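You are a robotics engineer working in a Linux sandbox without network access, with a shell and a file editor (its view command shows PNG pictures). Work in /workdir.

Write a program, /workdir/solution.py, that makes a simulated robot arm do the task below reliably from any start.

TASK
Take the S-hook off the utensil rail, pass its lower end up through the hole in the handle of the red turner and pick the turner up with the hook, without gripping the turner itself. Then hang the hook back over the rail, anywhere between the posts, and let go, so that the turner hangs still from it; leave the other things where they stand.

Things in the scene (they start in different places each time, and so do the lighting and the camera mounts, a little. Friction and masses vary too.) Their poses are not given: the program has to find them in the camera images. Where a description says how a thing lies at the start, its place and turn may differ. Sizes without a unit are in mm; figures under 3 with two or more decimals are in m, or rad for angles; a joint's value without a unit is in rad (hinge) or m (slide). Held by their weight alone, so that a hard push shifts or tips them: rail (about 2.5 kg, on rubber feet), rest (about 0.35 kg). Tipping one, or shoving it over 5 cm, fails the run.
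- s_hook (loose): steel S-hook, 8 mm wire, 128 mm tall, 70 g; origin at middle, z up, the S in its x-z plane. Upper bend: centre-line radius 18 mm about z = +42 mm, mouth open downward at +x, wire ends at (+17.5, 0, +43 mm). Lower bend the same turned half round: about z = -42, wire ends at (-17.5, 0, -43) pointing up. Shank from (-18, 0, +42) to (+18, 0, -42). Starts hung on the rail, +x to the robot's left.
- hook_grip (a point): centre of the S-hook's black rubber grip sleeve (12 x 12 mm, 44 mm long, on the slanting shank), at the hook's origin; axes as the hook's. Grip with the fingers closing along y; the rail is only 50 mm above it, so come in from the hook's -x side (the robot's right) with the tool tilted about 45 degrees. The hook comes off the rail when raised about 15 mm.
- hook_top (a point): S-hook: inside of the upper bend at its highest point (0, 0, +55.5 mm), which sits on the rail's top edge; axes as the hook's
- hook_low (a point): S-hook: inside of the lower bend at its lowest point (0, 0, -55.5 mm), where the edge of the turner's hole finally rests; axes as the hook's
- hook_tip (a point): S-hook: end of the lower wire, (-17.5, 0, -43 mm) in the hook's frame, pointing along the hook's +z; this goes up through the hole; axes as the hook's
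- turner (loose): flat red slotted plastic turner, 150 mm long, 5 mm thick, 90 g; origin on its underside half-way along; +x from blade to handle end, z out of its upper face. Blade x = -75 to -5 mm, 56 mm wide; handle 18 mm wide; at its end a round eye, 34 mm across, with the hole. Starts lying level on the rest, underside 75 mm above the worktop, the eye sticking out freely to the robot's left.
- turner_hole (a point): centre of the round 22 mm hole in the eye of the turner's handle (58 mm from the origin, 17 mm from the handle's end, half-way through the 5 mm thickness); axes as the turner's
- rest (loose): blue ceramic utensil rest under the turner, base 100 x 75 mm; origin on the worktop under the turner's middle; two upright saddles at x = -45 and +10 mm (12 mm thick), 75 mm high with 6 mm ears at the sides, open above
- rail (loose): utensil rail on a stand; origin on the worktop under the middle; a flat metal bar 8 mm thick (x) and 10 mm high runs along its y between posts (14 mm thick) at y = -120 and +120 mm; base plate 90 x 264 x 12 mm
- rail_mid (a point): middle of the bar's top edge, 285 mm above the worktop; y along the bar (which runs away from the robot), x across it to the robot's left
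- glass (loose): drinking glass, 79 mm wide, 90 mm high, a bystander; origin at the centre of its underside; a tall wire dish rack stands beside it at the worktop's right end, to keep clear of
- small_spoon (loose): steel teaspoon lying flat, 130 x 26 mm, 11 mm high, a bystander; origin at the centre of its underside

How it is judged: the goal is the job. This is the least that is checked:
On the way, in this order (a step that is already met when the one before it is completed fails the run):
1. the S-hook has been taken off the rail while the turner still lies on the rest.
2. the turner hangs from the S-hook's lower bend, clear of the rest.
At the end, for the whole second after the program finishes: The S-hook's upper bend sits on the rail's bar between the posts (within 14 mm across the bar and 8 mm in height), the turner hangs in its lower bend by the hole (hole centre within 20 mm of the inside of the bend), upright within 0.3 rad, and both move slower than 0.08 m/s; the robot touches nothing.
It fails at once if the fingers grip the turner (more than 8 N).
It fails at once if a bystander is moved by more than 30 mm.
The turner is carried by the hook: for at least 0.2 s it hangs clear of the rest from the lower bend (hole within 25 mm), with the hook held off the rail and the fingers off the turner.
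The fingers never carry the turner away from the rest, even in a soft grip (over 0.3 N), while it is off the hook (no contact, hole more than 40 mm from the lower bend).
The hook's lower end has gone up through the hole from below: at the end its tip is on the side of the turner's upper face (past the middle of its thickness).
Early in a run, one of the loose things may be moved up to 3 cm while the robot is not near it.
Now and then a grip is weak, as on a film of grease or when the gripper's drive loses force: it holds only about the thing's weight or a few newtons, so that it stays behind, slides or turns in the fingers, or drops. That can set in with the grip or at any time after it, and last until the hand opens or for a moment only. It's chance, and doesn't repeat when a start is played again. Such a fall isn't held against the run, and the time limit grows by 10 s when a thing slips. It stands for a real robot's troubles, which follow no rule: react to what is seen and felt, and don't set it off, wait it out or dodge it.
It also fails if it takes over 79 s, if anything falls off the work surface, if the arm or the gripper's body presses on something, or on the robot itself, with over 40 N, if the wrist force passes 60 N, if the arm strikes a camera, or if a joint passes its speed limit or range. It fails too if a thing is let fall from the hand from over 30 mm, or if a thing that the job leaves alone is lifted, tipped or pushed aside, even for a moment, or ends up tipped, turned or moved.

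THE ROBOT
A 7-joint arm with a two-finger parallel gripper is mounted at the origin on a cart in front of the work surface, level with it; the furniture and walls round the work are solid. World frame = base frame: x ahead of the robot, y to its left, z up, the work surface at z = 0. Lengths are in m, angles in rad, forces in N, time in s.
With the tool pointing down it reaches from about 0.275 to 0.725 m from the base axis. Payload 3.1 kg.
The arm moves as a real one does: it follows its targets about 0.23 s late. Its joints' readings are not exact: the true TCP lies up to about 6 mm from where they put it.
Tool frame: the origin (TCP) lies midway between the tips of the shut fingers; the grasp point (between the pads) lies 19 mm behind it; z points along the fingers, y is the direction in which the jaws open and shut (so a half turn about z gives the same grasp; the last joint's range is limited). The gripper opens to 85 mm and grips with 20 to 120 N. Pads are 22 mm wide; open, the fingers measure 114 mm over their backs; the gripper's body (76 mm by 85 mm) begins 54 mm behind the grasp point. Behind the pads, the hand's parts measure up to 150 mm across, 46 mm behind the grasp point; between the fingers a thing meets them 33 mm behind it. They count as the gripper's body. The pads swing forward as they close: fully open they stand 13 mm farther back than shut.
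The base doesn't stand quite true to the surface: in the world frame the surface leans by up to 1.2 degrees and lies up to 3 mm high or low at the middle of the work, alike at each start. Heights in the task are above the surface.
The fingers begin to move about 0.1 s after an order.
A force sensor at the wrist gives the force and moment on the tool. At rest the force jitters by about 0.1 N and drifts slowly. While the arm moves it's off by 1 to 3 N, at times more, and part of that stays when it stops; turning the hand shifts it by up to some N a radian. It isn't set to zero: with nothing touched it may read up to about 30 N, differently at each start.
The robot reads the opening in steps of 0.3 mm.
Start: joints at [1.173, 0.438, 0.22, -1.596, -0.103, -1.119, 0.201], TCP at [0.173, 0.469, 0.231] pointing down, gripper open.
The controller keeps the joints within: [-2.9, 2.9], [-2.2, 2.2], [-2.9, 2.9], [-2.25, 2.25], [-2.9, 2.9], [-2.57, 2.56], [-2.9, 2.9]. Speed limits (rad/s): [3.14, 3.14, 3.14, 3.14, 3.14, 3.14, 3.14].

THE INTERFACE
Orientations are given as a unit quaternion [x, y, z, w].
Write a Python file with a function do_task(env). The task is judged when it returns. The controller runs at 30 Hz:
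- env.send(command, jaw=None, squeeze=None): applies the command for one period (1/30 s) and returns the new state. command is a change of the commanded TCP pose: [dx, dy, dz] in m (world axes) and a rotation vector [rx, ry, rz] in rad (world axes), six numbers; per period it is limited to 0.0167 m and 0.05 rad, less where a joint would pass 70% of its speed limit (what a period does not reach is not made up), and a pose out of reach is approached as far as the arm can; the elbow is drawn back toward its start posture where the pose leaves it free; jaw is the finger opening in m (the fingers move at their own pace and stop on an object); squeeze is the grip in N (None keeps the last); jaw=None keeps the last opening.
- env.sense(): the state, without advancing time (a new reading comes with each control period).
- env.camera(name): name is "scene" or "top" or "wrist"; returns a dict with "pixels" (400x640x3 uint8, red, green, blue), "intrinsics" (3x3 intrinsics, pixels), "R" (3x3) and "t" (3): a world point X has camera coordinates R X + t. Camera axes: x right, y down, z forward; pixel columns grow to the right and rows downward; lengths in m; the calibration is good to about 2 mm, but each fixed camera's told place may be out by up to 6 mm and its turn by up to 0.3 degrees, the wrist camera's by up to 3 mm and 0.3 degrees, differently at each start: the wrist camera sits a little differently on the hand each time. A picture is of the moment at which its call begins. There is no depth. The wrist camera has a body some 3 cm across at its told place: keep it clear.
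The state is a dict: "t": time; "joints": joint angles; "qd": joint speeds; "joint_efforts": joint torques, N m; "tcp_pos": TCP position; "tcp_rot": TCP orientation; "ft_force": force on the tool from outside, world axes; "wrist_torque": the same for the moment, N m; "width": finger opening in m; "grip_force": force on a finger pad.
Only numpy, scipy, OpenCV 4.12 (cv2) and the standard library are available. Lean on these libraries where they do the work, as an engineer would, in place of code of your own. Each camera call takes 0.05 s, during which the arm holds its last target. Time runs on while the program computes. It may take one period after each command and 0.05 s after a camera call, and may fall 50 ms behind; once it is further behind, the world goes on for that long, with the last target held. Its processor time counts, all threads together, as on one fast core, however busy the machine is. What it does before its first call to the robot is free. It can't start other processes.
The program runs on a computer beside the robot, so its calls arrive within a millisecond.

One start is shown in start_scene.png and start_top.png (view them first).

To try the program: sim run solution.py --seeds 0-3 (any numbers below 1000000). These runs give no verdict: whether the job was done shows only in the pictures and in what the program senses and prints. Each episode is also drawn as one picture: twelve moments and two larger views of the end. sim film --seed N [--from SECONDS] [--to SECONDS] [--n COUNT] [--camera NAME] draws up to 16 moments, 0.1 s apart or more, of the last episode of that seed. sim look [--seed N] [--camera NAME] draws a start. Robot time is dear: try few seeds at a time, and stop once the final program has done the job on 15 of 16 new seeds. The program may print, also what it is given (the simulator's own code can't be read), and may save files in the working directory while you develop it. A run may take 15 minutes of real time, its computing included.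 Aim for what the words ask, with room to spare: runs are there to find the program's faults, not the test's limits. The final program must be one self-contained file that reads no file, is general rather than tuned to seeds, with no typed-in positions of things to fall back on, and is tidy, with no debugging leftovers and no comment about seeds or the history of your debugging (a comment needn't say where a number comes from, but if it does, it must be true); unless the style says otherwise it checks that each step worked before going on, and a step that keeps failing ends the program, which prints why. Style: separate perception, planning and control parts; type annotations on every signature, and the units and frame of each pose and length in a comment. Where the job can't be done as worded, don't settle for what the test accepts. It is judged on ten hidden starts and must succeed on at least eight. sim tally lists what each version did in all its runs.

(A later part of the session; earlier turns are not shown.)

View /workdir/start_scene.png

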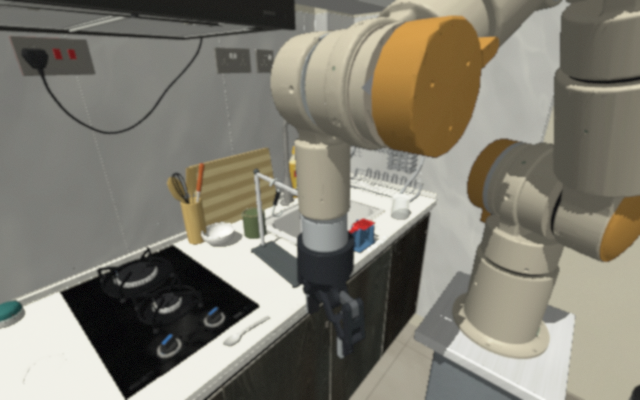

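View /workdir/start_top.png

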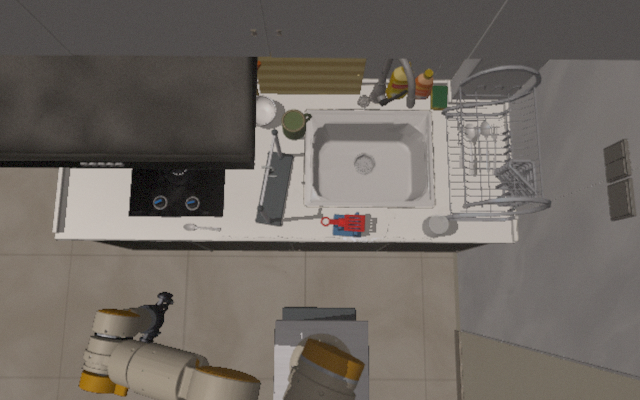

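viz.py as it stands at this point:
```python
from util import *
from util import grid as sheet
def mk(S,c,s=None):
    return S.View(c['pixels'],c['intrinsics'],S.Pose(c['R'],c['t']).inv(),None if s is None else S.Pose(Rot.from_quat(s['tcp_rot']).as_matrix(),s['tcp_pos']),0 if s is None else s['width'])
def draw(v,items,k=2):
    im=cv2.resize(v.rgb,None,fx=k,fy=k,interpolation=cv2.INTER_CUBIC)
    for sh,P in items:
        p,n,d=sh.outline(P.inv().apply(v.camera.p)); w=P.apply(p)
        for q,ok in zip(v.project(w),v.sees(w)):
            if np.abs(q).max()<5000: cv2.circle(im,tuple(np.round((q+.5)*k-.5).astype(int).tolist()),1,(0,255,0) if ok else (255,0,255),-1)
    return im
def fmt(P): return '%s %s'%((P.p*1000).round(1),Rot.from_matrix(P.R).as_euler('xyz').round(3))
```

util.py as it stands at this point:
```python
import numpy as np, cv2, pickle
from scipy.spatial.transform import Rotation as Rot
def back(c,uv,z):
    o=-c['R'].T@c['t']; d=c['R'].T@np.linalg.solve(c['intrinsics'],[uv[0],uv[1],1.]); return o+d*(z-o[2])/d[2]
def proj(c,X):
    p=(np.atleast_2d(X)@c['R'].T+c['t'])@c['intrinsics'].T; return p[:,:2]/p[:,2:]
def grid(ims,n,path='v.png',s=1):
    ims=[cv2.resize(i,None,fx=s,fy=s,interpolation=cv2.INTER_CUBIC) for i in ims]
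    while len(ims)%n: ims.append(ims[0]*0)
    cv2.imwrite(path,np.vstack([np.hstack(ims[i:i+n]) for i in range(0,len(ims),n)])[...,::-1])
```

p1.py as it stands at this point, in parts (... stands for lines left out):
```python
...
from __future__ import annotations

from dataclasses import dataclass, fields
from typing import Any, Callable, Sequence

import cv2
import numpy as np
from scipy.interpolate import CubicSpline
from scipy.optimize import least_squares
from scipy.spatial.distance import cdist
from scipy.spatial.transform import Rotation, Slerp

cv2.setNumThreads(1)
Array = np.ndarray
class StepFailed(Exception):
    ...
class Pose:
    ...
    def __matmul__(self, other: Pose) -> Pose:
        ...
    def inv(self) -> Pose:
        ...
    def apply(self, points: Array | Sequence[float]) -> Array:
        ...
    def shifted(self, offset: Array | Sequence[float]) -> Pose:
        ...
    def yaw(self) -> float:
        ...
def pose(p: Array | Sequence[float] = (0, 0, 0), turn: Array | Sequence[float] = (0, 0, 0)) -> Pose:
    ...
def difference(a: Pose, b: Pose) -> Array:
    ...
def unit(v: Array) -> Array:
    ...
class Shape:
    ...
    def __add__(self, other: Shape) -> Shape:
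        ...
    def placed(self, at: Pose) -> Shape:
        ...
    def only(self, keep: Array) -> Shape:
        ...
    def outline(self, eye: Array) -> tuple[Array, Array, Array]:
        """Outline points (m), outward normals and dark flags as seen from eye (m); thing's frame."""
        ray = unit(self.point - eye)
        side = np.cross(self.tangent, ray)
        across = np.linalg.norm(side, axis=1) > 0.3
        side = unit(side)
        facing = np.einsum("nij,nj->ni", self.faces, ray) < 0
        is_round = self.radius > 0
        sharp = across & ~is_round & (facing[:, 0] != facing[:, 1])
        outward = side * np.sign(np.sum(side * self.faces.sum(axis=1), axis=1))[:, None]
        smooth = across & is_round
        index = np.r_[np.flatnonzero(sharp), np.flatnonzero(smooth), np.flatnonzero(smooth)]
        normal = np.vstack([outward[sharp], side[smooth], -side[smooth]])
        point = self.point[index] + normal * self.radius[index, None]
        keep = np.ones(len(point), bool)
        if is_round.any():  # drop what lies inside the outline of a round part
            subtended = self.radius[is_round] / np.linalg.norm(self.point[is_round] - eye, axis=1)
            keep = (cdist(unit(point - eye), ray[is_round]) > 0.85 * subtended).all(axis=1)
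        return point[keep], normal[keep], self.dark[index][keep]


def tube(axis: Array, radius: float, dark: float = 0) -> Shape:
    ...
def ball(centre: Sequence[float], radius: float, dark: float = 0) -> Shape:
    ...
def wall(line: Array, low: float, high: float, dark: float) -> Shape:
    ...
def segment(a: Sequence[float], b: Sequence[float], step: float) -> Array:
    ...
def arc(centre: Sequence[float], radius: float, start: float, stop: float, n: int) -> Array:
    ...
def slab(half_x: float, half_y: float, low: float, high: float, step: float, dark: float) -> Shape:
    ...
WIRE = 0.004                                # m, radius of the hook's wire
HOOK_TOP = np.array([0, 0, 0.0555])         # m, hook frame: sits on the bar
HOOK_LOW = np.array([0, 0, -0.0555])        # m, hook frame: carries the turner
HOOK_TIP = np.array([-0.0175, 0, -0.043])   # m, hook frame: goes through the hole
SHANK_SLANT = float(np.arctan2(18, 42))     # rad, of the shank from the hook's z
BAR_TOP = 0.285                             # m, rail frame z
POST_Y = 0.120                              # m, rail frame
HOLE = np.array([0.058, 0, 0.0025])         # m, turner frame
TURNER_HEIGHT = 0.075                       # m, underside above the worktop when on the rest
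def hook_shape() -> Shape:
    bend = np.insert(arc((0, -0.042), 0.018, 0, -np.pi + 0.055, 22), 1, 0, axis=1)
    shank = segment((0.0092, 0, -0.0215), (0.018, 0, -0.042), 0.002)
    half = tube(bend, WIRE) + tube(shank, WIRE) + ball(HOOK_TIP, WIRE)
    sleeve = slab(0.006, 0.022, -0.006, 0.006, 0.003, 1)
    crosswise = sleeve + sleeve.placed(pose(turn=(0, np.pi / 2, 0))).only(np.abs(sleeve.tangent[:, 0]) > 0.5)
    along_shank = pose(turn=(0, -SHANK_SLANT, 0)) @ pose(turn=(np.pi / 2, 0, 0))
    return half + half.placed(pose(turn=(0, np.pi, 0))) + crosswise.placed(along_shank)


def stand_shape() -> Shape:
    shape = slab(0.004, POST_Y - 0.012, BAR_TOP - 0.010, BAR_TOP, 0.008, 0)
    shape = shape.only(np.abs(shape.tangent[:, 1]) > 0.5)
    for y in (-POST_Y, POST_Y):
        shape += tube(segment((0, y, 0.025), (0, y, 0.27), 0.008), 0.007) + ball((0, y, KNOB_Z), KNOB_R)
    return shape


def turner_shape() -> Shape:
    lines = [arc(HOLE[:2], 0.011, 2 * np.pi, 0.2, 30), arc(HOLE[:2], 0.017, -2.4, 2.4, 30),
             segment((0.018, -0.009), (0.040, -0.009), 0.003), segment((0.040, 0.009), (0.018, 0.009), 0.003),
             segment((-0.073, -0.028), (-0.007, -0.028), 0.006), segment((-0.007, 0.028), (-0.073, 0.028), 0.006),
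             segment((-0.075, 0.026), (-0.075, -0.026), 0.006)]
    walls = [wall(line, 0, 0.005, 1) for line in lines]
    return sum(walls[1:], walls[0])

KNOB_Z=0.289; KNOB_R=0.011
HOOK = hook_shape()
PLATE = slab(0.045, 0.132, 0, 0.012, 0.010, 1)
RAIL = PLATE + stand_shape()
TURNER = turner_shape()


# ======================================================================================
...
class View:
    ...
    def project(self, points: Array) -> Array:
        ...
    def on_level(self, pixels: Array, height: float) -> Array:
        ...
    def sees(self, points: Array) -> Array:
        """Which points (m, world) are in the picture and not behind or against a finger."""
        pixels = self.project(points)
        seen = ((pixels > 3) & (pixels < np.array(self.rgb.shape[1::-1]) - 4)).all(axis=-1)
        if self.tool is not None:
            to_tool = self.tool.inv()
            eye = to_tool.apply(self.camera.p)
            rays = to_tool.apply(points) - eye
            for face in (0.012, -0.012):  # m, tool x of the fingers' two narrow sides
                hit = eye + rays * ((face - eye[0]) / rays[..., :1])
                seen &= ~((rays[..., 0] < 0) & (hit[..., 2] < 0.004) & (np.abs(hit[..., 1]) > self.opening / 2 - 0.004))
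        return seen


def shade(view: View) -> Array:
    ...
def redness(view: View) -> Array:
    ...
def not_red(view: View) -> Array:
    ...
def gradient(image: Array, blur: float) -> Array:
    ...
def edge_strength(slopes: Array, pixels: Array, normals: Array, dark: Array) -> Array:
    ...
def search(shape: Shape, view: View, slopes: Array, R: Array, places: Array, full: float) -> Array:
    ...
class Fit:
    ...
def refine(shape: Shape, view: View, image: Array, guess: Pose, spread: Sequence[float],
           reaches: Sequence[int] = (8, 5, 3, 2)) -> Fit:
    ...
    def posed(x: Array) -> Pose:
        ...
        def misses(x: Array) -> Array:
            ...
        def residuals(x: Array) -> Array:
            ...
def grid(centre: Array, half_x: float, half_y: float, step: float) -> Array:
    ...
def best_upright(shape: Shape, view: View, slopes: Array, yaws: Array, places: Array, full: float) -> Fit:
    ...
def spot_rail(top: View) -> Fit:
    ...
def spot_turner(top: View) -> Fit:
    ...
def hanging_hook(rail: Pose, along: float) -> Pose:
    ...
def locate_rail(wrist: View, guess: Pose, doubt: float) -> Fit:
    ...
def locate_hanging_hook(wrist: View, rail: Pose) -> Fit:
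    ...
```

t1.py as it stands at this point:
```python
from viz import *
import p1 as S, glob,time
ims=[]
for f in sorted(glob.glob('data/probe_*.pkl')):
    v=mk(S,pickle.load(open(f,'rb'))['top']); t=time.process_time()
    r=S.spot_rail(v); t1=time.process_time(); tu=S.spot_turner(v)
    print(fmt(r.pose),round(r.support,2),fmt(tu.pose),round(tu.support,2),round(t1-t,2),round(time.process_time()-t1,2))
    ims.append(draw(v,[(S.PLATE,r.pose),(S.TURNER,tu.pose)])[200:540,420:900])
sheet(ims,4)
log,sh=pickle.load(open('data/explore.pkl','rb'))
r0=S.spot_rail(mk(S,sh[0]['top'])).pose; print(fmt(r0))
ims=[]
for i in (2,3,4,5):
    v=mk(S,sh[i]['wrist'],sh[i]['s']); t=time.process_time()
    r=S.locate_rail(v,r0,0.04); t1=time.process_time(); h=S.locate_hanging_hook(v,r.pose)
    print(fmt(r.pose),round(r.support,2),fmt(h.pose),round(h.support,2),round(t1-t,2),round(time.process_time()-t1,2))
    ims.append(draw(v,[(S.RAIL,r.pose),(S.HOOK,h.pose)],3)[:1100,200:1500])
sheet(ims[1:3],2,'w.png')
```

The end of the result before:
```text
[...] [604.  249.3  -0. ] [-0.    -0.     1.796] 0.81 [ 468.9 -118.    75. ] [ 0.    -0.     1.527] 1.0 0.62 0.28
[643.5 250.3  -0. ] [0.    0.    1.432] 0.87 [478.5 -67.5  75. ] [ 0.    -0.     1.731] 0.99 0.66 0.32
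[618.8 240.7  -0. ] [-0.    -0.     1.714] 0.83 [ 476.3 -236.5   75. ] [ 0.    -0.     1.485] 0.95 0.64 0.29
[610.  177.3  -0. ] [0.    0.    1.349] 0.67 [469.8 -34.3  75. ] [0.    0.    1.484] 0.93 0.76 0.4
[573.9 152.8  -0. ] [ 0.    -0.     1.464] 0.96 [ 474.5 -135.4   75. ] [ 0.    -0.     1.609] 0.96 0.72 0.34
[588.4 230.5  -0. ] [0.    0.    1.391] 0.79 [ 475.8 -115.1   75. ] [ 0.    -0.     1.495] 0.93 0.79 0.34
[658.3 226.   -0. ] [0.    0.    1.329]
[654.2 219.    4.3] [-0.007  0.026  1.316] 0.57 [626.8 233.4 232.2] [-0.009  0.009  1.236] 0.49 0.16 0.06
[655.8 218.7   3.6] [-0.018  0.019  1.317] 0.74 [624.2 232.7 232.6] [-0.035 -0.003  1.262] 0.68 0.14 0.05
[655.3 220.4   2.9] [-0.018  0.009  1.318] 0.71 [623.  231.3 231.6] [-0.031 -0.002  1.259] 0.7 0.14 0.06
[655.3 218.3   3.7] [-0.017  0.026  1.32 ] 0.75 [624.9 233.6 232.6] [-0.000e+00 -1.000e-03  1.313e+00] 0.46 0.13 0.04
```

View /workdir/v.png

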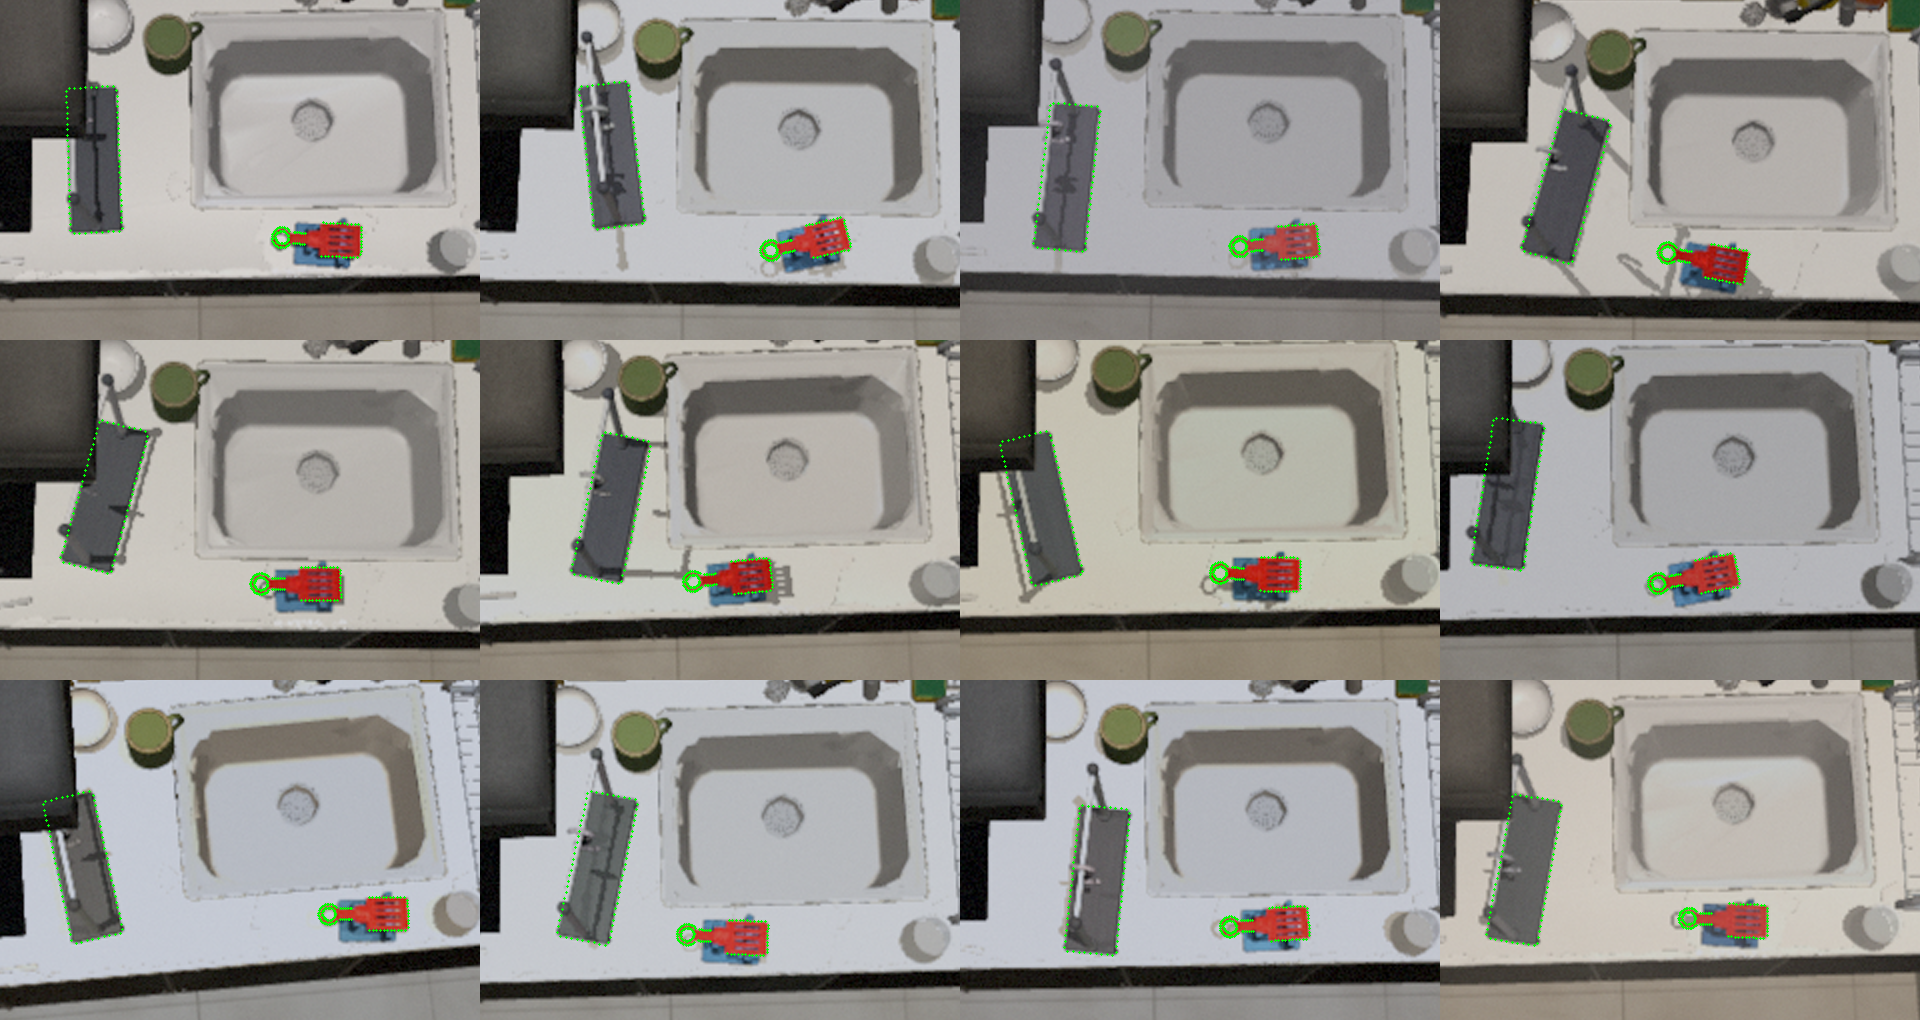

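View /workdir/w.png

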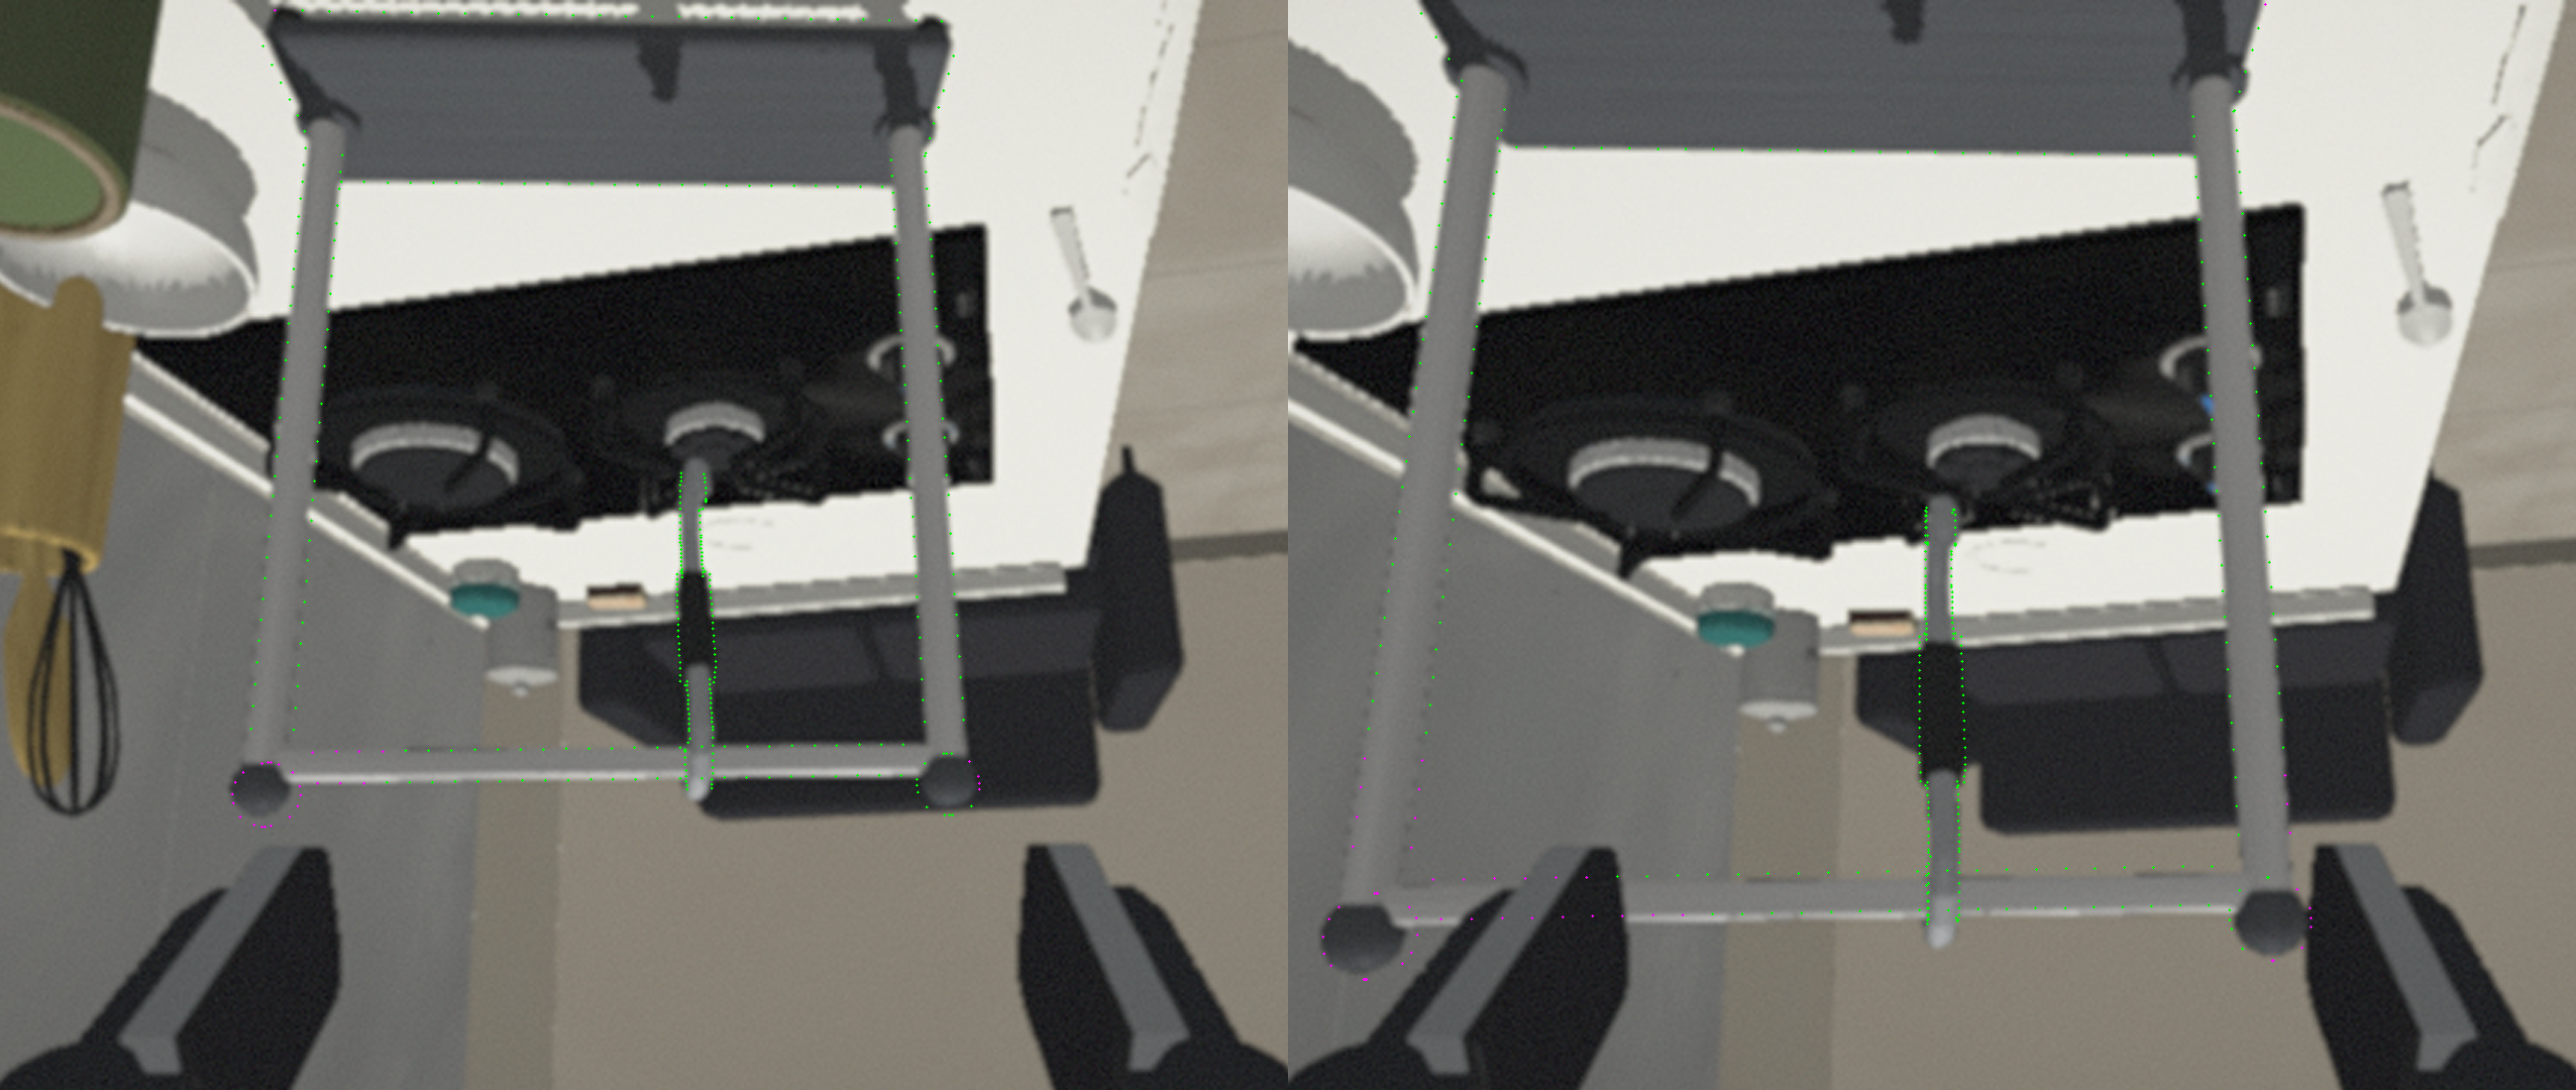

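```bash
cd /workdir; python3 - <<'E'
s=open('p1.py').read()
a=s.index("        smooth = across & is_round"); b=s.index("        return point[keep]")
s=s[:a]+'''        index = [np.flatnonzero(sharp)] + 2 * [np.flatnonzero(across & is_round)]
        normal = [outward[sharp], side[index[1]], -side[index[1]]]
        end_on = np.flatnonzero(is_round & (np.abs(np.sum(self.tangent * ray, axis=1)) > 0.985))
        for angle in np.arange(0, 2 * np.pi, np.pi / 6):  # a round part seen end-on shows a circle
            index.append(end_on)
            normal.append(np.cos(angle) * side[end_on] + np.sin(angle) * np.cross(ray, side)[end_on])
        index, normal = np.concatenate(index), np.vstack(normal)
        point = self.point[index] + normal * self.radius[index, None]
        keep = np.ones(len(point), bool)
        if is_round.any():  # drop what merges with a round part or lies behind one
            depth = np.linalg.norm(self.point - eye, axis=1)
            inside = cdist(unit(point - eye), ray[is_round]) < 0.96 * (self.radius / depth)[is_round]
            keep = ~(inside & (is_round[index, None] | (depth[index, None] > depth[is_round]))).any(axis=1)
'''+s[b:]
s=s.replace("sleeve = slab(0.006, 0.022, -0.006, 0.006, 0.003, 1)","sleeve = slab(0.006, 0.022, -0.006, 0.006, 0.002, 1)")
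a=s.index("            for face in (0.012"); b=s.index("        return seen")
s=s[:a]+'''            tips = 0.003 - 0.013 * (self.opening / 0.085) ** 2  # m, tool z, with a margin
            for face in (0.012, 0, -0.012):  # m, tool x of cuts through the fingers
                hit = eye + rays * ((face - eye[0]) / rays[..., :1])
                behind, beside = tips - hit[..., 2], np.abs(hit[..., 1]) - self.opening / 2
                seen &= ~((rays[..., 0] < 0) & (behind > 0) & (beside > -0.003) & (beside < 0.011 + 0.7 * behind))
'''+s[b:]
open('p1.py','w').write(s)
E
cat > t2.py <<'E'
from viz import *
import p1 as S
log,sh=pickle.load(open('data/explore.pkl','rb'))
r0=S.spot_rail(mk(S,sh[0]['top'])).pose
vs=[mk(S,sh[i]['wrist'],sh[i]['s']) for i in (2,3,4)]
for v in vs:
    r=S.locate_rail(v,r0,.04).pose; g=S.gradient(S.shade(v),.8); best=[]
    for z in np.arange(.28,.295,.0005):
      for R in np.arange(.008,.013,.0005):
        sp=S.ball((0,.12,z),R,1)+S.ball((0,-.12,z),R,1)
        best.append((S.search(sp,v,g,r.R,r.p[None],15)[0].round(2),round(z,4),round(R,4)))
    print(max(best),fmt(r))
E
python3 t2.py
```

```text
(np.float64(0.18), np.float64(0.289), np.float64(0.008)) [654.4 219.3   4.1] [-0.008  0.025  1.316]
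(np.float64(0.31), np.float64(0.2885), np.float64(0.0095)) [655.7 218.7   3.7] [-0.017  0.018  1.318]
(np.float64(0.42), np.float64(0.29), np.float64(0.009)) [655.3 220.4   2.8] [-0.018  0.007  1.319]
```

```bash
cd /workdir; python3 - <<'E'
s=open('p1.py').read()
s=s.replace("KNOB_Z=0.289; KNOB_R=0.011\n","\n").replace("ball((0, y, KNOB_Z), KNOB_R)","ball((0, y, 0.289), 0.0095, 1)")
s=s.replace("import CubicSpline","import PchipInterpolator")
open('p1.py','w').write(s)
E
cat > p2.py <<'E'


def locate_turner(wrist: View, guess: Pose, doubt: float) -> Fit:
    """Pose (world) of the level turner from close by; guess (world) is good to within doubt (m)."""
    image = not_red(wrist)
    rough = best_upright(TURNER, wrist, gradient(image, 3.0), np.array([guess.yaw]), grid(guess.p, doubt, doubt, 0.002), 3)
    return refine(TURNER, wrist, image, rough.pose, (0.01, 0.01, 0.005, 0.01, 0.01, 0.05), (12, 8, 5, 3, 2))


def locate_held_hook(wrist: View, guess: Pose) -> Fit:
    """Pose of the hook in the tool frame, near guess (tool frame)."""
    fit = refine(HOOK, wrist, shade(wrist), wrist.tool @ guess, (0.0005, 0.003, 0.0005, 0.005, 0.01, 0.005), (12, 8, 5, 3, 2))
    return Fit(wrist.tool.inv() @ fit.pose, fit.support)


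# ======================================================================================
# Planning
# ======================================================================================

GRIP_TILT = np.radians(50)   # of the tool from the hook's -z
THREAD_PITCH = 0.14          # rad about the hook's y while threading: lifts the camera clear of the blade


def tool_pose(tcp: Array | Sequence[float], heading: float, tilt: float) -> Pose:
    """Tool at tcp (m) pointing along heading (rad), tilt (rad) up from straight down, camera underneath."""
    return pose(tcp, (0, 0, heading)) @ pose(turn=(0, np.pi - tilt, 0))


GRIP = tool_pose((0, 0, 0), 0, GRIP_TILT) @ pose((0, 0, 0.019))  # tool in the hook's frame


def swing_in(start: Pose, goal: Pose) -> list[Pose]:
    """Tool poses (world) from start round the base, inside the worktop's edge, to goal."""
    azimuth = np.arctan2(start.p[1], start.p[0])
    first, last = (start.yaw + np.pi) % (2 * np.pi), (goal.yaw + np.pi) % (2 * np.pi)
    return [tool_pose((0.38 * np.cos(azimuth * left), 0.38 * np.sin(azimuth * left), 0.32),
                      last + (first - last) * turn, tilt)
            for left, turn, tilt in ((0.55, 0.62, 0.05), (0.1, 0.22, 0.4))] + [goal]


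def rail_lookout(hook: Pose) -> Pose:
    """Tool pose (world) that shows the whole rail round the hanging hook (world)."""
    return hook @ pose((-0.18, 0, 0.075)) @ GRIP


UNHOOK = [pose(p) for p in ((-0.001, 0, 0.005), (-0.003, 0, 0.012), (-0.0045, 0, 0.023))]  # from where it hangs
BESIDE_RAIL = pose((-0.06, 0, 0.025))


def tip_at(turner: Pose, beyond: float, above: float, pitch: float = THREAD_PITCH) -> Pose:
    """Hook pose (world) with its tip beyond and above (m) the hole of the turner (world)."""
    return pose(turner.apply(HOLE), (0, 0, turner.yaw)) @ pose((beyond, 0, above), (0, pitch, 0)) @ pose(-HOOK_TIP)


def lift_path(turner: Pose) -> list[Pose]:
    """Hook poses (world) that stand the turner (world) up over its rear saddle and lift it off."""
    level = pose(turner.p, (0, 0, turner.yaw))
    saddle = np.array([-0.048, 0, 0])  # m, turner frame
    return [level @ pose(saddle + reach * np.array([np.cos(angle), 0, np.sin(angle)]), (0, THREAD_PITCH, 0)) @ pose(-HOOK_LOW)
            for angle, reach in ((0.4, 0.114), (0.7, 0.115), (1.0, 0.118), (1.3, 0.125), (1.5, 0.14), (1.55, 0.175))]


# ======================================================================================
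# Control
# ======================================================================================

RATE = 30  # Hz


class Robot:
    """Smooth TCP moves, the gripper and the cameras."""

    def __init__(self, env: Any) -> None:
        self.env = env
        self.state = env.sense()
        self.target = self.tool  # world: where the TCP has been told to go

    @property
    def tool(self) -> Pose:
        """Measured TCP pose (world)."""
        return Pose(Rotation.from_quat(self.state["tcp_rot"]).as_matrix(), np.array(self.state["tcp_pos"]))

    def wait(self, seconds: float) -> None:
        for _ in range(round(seconds * RATE)):
            self.state = self.env.send(np.zeros(6))

    def jaw(self, opening: float, squeeze: float | None = None) -> None:
        """Order a finger opening (m) and grip (N)."""
        self.state = self.env.send(np.zeros(6), jaw=opening, squeeze=squeeze)

    def look(self, name: str = "wrist") -> View:
        self.state = self.env.sense()
        shot = self.env.camera(name)
        return View(shot["pixels"], shot["intrinsics"], Pose(shot["R"], shot["t"]).inv(),
                    self.tool if name == "wrist" else None, self.state["width"])

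    def move(self, way: Sequence[Pose], speed: float, stop: Callable[[], bool] | None = None) -> bool:
        """Move the TCP through way (world) at up to speed (m/s); False if stop() cut it short."""
        way = [self.target, *way]
        legs = [difference(a, b) for a, b in zip(way, way[1:])]
        knots = np.cumsum([0] + [max(np.linalg.norm(d[:3]), 0.25 * np.linalg.norm(d[3:]), 1e-5) for d in legs])
        duration = max(1.5 * knots[-1] / speed, np.sqrt(6 * knots[-1] / (3 * speed)), 0.2)
        u = np.linspace(0, 1, int(np.ceil(duration * RATE)) + 1)[1:]
        s = np.minimum(knots[-1] * u * u * (3 - 2 * u), knots[-1])
        places = PchipInterpolator(knots, [w.p for w in way])(s)
        turns = Slerp(knots, Rotation.from_matrix([w.R for w in way]))(s).as_matrix()
        for R, p in zip(turns, places):
            self.state = self.env.send(difference(self.target, Pose(R, p)))
            self.target = Pose(R, p)
            if stop is not None and stop():
                return False
        return True

    def settle(self) -> None:
        """Wait until the arm stands, and make up for what it is short of its target."""
        self.wait(0.4)
        for _ in range(2):
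            error = difference(self.tool, self.target)
            if np.linalg.norm(error[:3]) < 0.0008 and np.linalg.norm(error[3:]) < 0.006:
                return
            for _ in range(4):
                self.state = self.env.send(error / 4)
            self.wait(0.45)


def do_task(env: Any) -> None:
    robot = Robot(env)
    def P(n,f): print(round(robot.state['t'],1),n,(f.pose.p*1000).round(1),Rotation.from_matrix(f.pose.R).as_euler('xyz').round(3),round(f.support,2), robot.state['ft_force'].round(1),round(robot.state['width'],4),robot.state['grip_force'])
    top = robot.look("top")
    rail, turner = spot_rail(top), spot_turner(top)
    P('rail',rail);P('turner',turner)
    robot.move(swing_in(robot.target, rail_lookout(hanging_hook(rail.pose, 0))), 0.3)
    robot.settle()
    v=robot.look(); rail=locate_rail(v,rail.pose,0.04); hook=locate_hanging_hook(v,rail.pose)
    P('rail',rail);P('hook',hook)
    h=pose(hook.pose.p,(0,0,rail.pose.yaw))
    robot.jaw(0.05)
    robot.move([h@pose((-0.06,0,0.015))@GRIP],0.2); robot.settle()
    v=robot.look(); hook=refine(HOOK,v,shade(v),hook.pose,(0.001, 0.003, 0.001, 0.03, 0.02, 0.05)); P('hook',hook)
    h=pose(hook.pose.p,(0,0,rail.pose.yaw))
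    robot.move([h@GRIP],0.1); robot.settle(); robot.look(); P('at',hook)
    robot.jaw(0,70); robot.wait(0.9)
    held=locate_held_hook(robot.look(),robot.tool.inv()@h); P('held',held); P('nom',Fit(GRIP.inv(),0))
    robot.move([h@u@GRIP for u in UNHOOK],0.04); robot.wait(.4)
    held=locate_held_hook(robot.look(),held.pose); P('held',held)
    G=held.pose.inv()
    robot.move([h@BESIDE_RAIL@GRIP],0.1)
    robot.move([tip_at(turner.pose,0.02,0.05,0.26)@G],0.25); robot.settle()
    v=robot.look(); turner=locate_turner(v,turner.pose,0.04); P('turner',turner); P('held',locate_held_hook(v,held.pose))
    robot.move([tip_at(turner.pose,0.032,0.02)@G,tip_at(turner.pose,0.032,-0.013)@G],0.1); robot.settle()
    v=robot.look(); turner=locate_turner(v,turner.pose,0.006); P('turner',turner); P('held',locate_held_hook(v,held.pose))
    robot.move([tip_at(turner.pose,0.0,-0.013)@G],0.06); robot.settle(); robot.look(); P('under',turner)
    robot.move([tip_at(turner.pose,0.0,0.01)@G],0.04); robot.wait(.3); robot.look(); P('in',turner)
    robot.move([tip_at(turner.pose,-0.003,0.035)@G],0.05); robot.wait(.3); robot.look(); P('up',turner)
    robot.move([w@G for w in lift_path(turner.pose)],0.1); robot.wait(.5); v=robot.look(); P('held',locate_held_hook(v,held.pose))
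    robot.move([h@pose((-0.15,0,0.075))@G],0.15); robot.settle()
    v=robot.look(); P('rail',locate_rail(v,rail.pose,0.008)); P('held',locate_held_hook(v,held.pose))
    robot.move([h@BESIDE_RAIL@G,h@UNHOOK[-1]@G],0.08); robot.settle(); robot.look(); P('over',turner)
    robot.move([h@UNHOOK[1]@G,h@UNHOOK[0]@G,h@G],0.03); robot.wait(.4); robot.look(); P('down',turner)
    robot.jaw(0.05); robot.wait(.7)
    robot.move([h@pose((-0.06,0,0.015))@GRIP,h@pose((-0.16,0,0.03))@GRIP],0.15); robot.wait(.4)
    v=robot.look(); P('hook',locate_hanging_hook(v,rail.pose))
    robot.wait(1); robot.look()
E
cat > rec.py <<'E'

_inner = do_task
class _Rec:
    def __init__(s, env): s.e=env; s.log=[]; s.shots=[]
    def send(s,c,jaw=None,squeeze=None):
        r=s.e.send(c,jaw=jaw,squeeze=squeeze); s.log.append(r); return r
    def sense(s): return s.e.sense()
    def camera(s,n):
        st=s.e.sense(); c=s.e.camera(n); s.shots.append((n,st,c)); return c
def do_task(env):
    import pickle, zlib
    r=_Rec(env)
    try: _inner(r)
    finally:
        k=zlib.crc32(r.shots[0][2]['t'].tobytes()); print('KEY',k)
        pickle.dump((r.log,r.shots),open('data/run_%d.pkl'%k,'wb'))
E
cat p1.py p2.py > solution.py; cat solution.py rec.py > dbg.py; time sim run dbg.py --seeds 0
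```

```text
seed 0: ran (42.5 s, 0.32 s of it while the program computed)
  peaks (forces smoothed over 0.04 s; joint_speed as a share of its limit): {'wrist_N': 2.2, 'joint_speed': 0.27}
  printed:
    0.0 rail [658.3 226.   -0. ] [0.   0.   1.33] 0.8 [  7.   13.4 -22.4] 0.0855 0.0
    0.0 turner [ 490.  -105.2   75. ] [0.   0.   1.57] 1.0 [  7.   13.4 -22.4] 0.0855 0.0
    6.2 rail [655.7 219.6   5.2] [-0.021  0.014  1.314] 0.69 [  5.8   0.3 -28.6] 0.0855 0.0
    6.2 hook [623.2 232.7 234.2] [-0.03  -0.009  1.251] 0.56 [  5.8   0.3 -28.6] 0.0855 0.0
    9.1 hook [622.6 233.4 234.1] [-0.028 -0.012  1.244] 0.68 [  5.4  -0.1 -28.6] 0.0499 0.0
    11.8 at [622.6 233.4 234.1] [-0.028 -0.012  1.244] 0.68 [  5.6   0.2 -28.6] 0.0499 0.0
    12.8 held [ -2.3   1.4 -18.3] [-3.14  -0.868  3.137] 0.74 [  5.8   0.4 -29.6] 0.0107 68.07131052017212
    12.8 nom [  0.   0. -19.] [ 3.142 -0.873  3.142] 0 [  5.8   0.4 -29.6] 0.0107 68.07131052017212
    14.4 held [ -2.3   1.4 -18.3] [-3.14  -0.867  3.137] 0.72 [  5.2   0.3 -29.2] 0.0107 68.07292342185974
    18.5 turner [ 487.6 -105.8   72.1] [-1.00e-03 -2.00e-03  1.56e+00] 0.5 [  6.9  -1.5 -27.7] 0.0107 68.08434247970581
    18.5 held [ -2.7   1.6 -18.3] [ 3.14  -0.863  3.14 ] 0.86 [  6.9  -1.5 -27.7] 0.0107 68.08434247970581
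    21.3 turner [ 487.  -104.    72.8] [-0.002 -0.01   1.556] 0.51 [  7.   -0.2 -28.6] 0.0107 68.09241056442261
    21.3 held [ -2.4   1.5 -18.2] [ 3.141 -0.864  3.14 ] 0.59 [  7.   -0.2 -28.6] 0.0107 68.09241056442261
    22.8 under [ 487.  -104.    72.8] [-0.002 -0.01   1.556] 0.51 [  7.   -0.6 -28.8] 0.0107 68.09389114379883
    24.2 in [ 487.  -104.    72.8] [-0.002 -0.01   1.556] 0.51 [  6.9  -0.6 -28.7] 0.0107 68.09539675712585
    25.6 up [ 487.  -104.    72.8] [-0.002 -0.01   1.556] 0.51 [  7.   -0.8 -28.9] 0.0107 68.0932080745697
    29.1 held [ -2.7   1.5 -18.3] [-3.141 -0.862  3.137] 0.66 [  6.5  -0.6 -29.4] 0.0107 68.07721853256226
    32.1 rail [655.3 219.8   5.2] [-0.017  0.009  1.323] 0.67 [  5.6   0.4 -30.2] 0.0107 68.07781219482422
    32.1 held [ -2.4   1.4 -18.3] [-3.139 -0.865  3.136] 0.66 [  5.6   0.4 -30.2] 0.0107 68.07781219482422
    35.6 over [ 487.  -104.    72.8] [-0.002 -0.01   1.556] 0.51 [  5.4  -0.1 -30.2] 0.0107 68.09244990348816
    37.3 down [ 487.  -104.    72.8] [-0.002 -0.01   1.556] 0.51 [  5.7   0.3 -29.9] 0.0107 68.09233546257019
    40.1 hook [624.1 232.2 233.8] [0.004 0.    1.294] 0.63 [  5.3   0.4 -28.7] 0.0499 0.0
    KEY 873771361
seed 0 drawn, picture: /workdir/pics/film_14_0.png
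1 run

real	1m59.162s
user	0m0.035s
sys	0m0.025s
```

View /workdir/pics/film_14_0.png

```bash
cd /workdir; cat > shots.py <<'E'
from util import *
import sys
log,sh=pickle.load(open('data/run_%s.pkl'%sys.argv[1],'rb'))
ims=[]
for n,s,c in sh:
    if len(sys.argv)>2 and not float(sys.argv[2])<=s['t']<=float(sys.argv[3]): continue
    im=c['pixels'].copy(); cv2.putText(im,'%.1f'%s['t'],(5,20),0,.7,(255,255,0),2); ims.append(im)
grid(ims[:24],4,s=.75)
E
python3 shots.py 873771361 1 99
```

View /workdir/v.png

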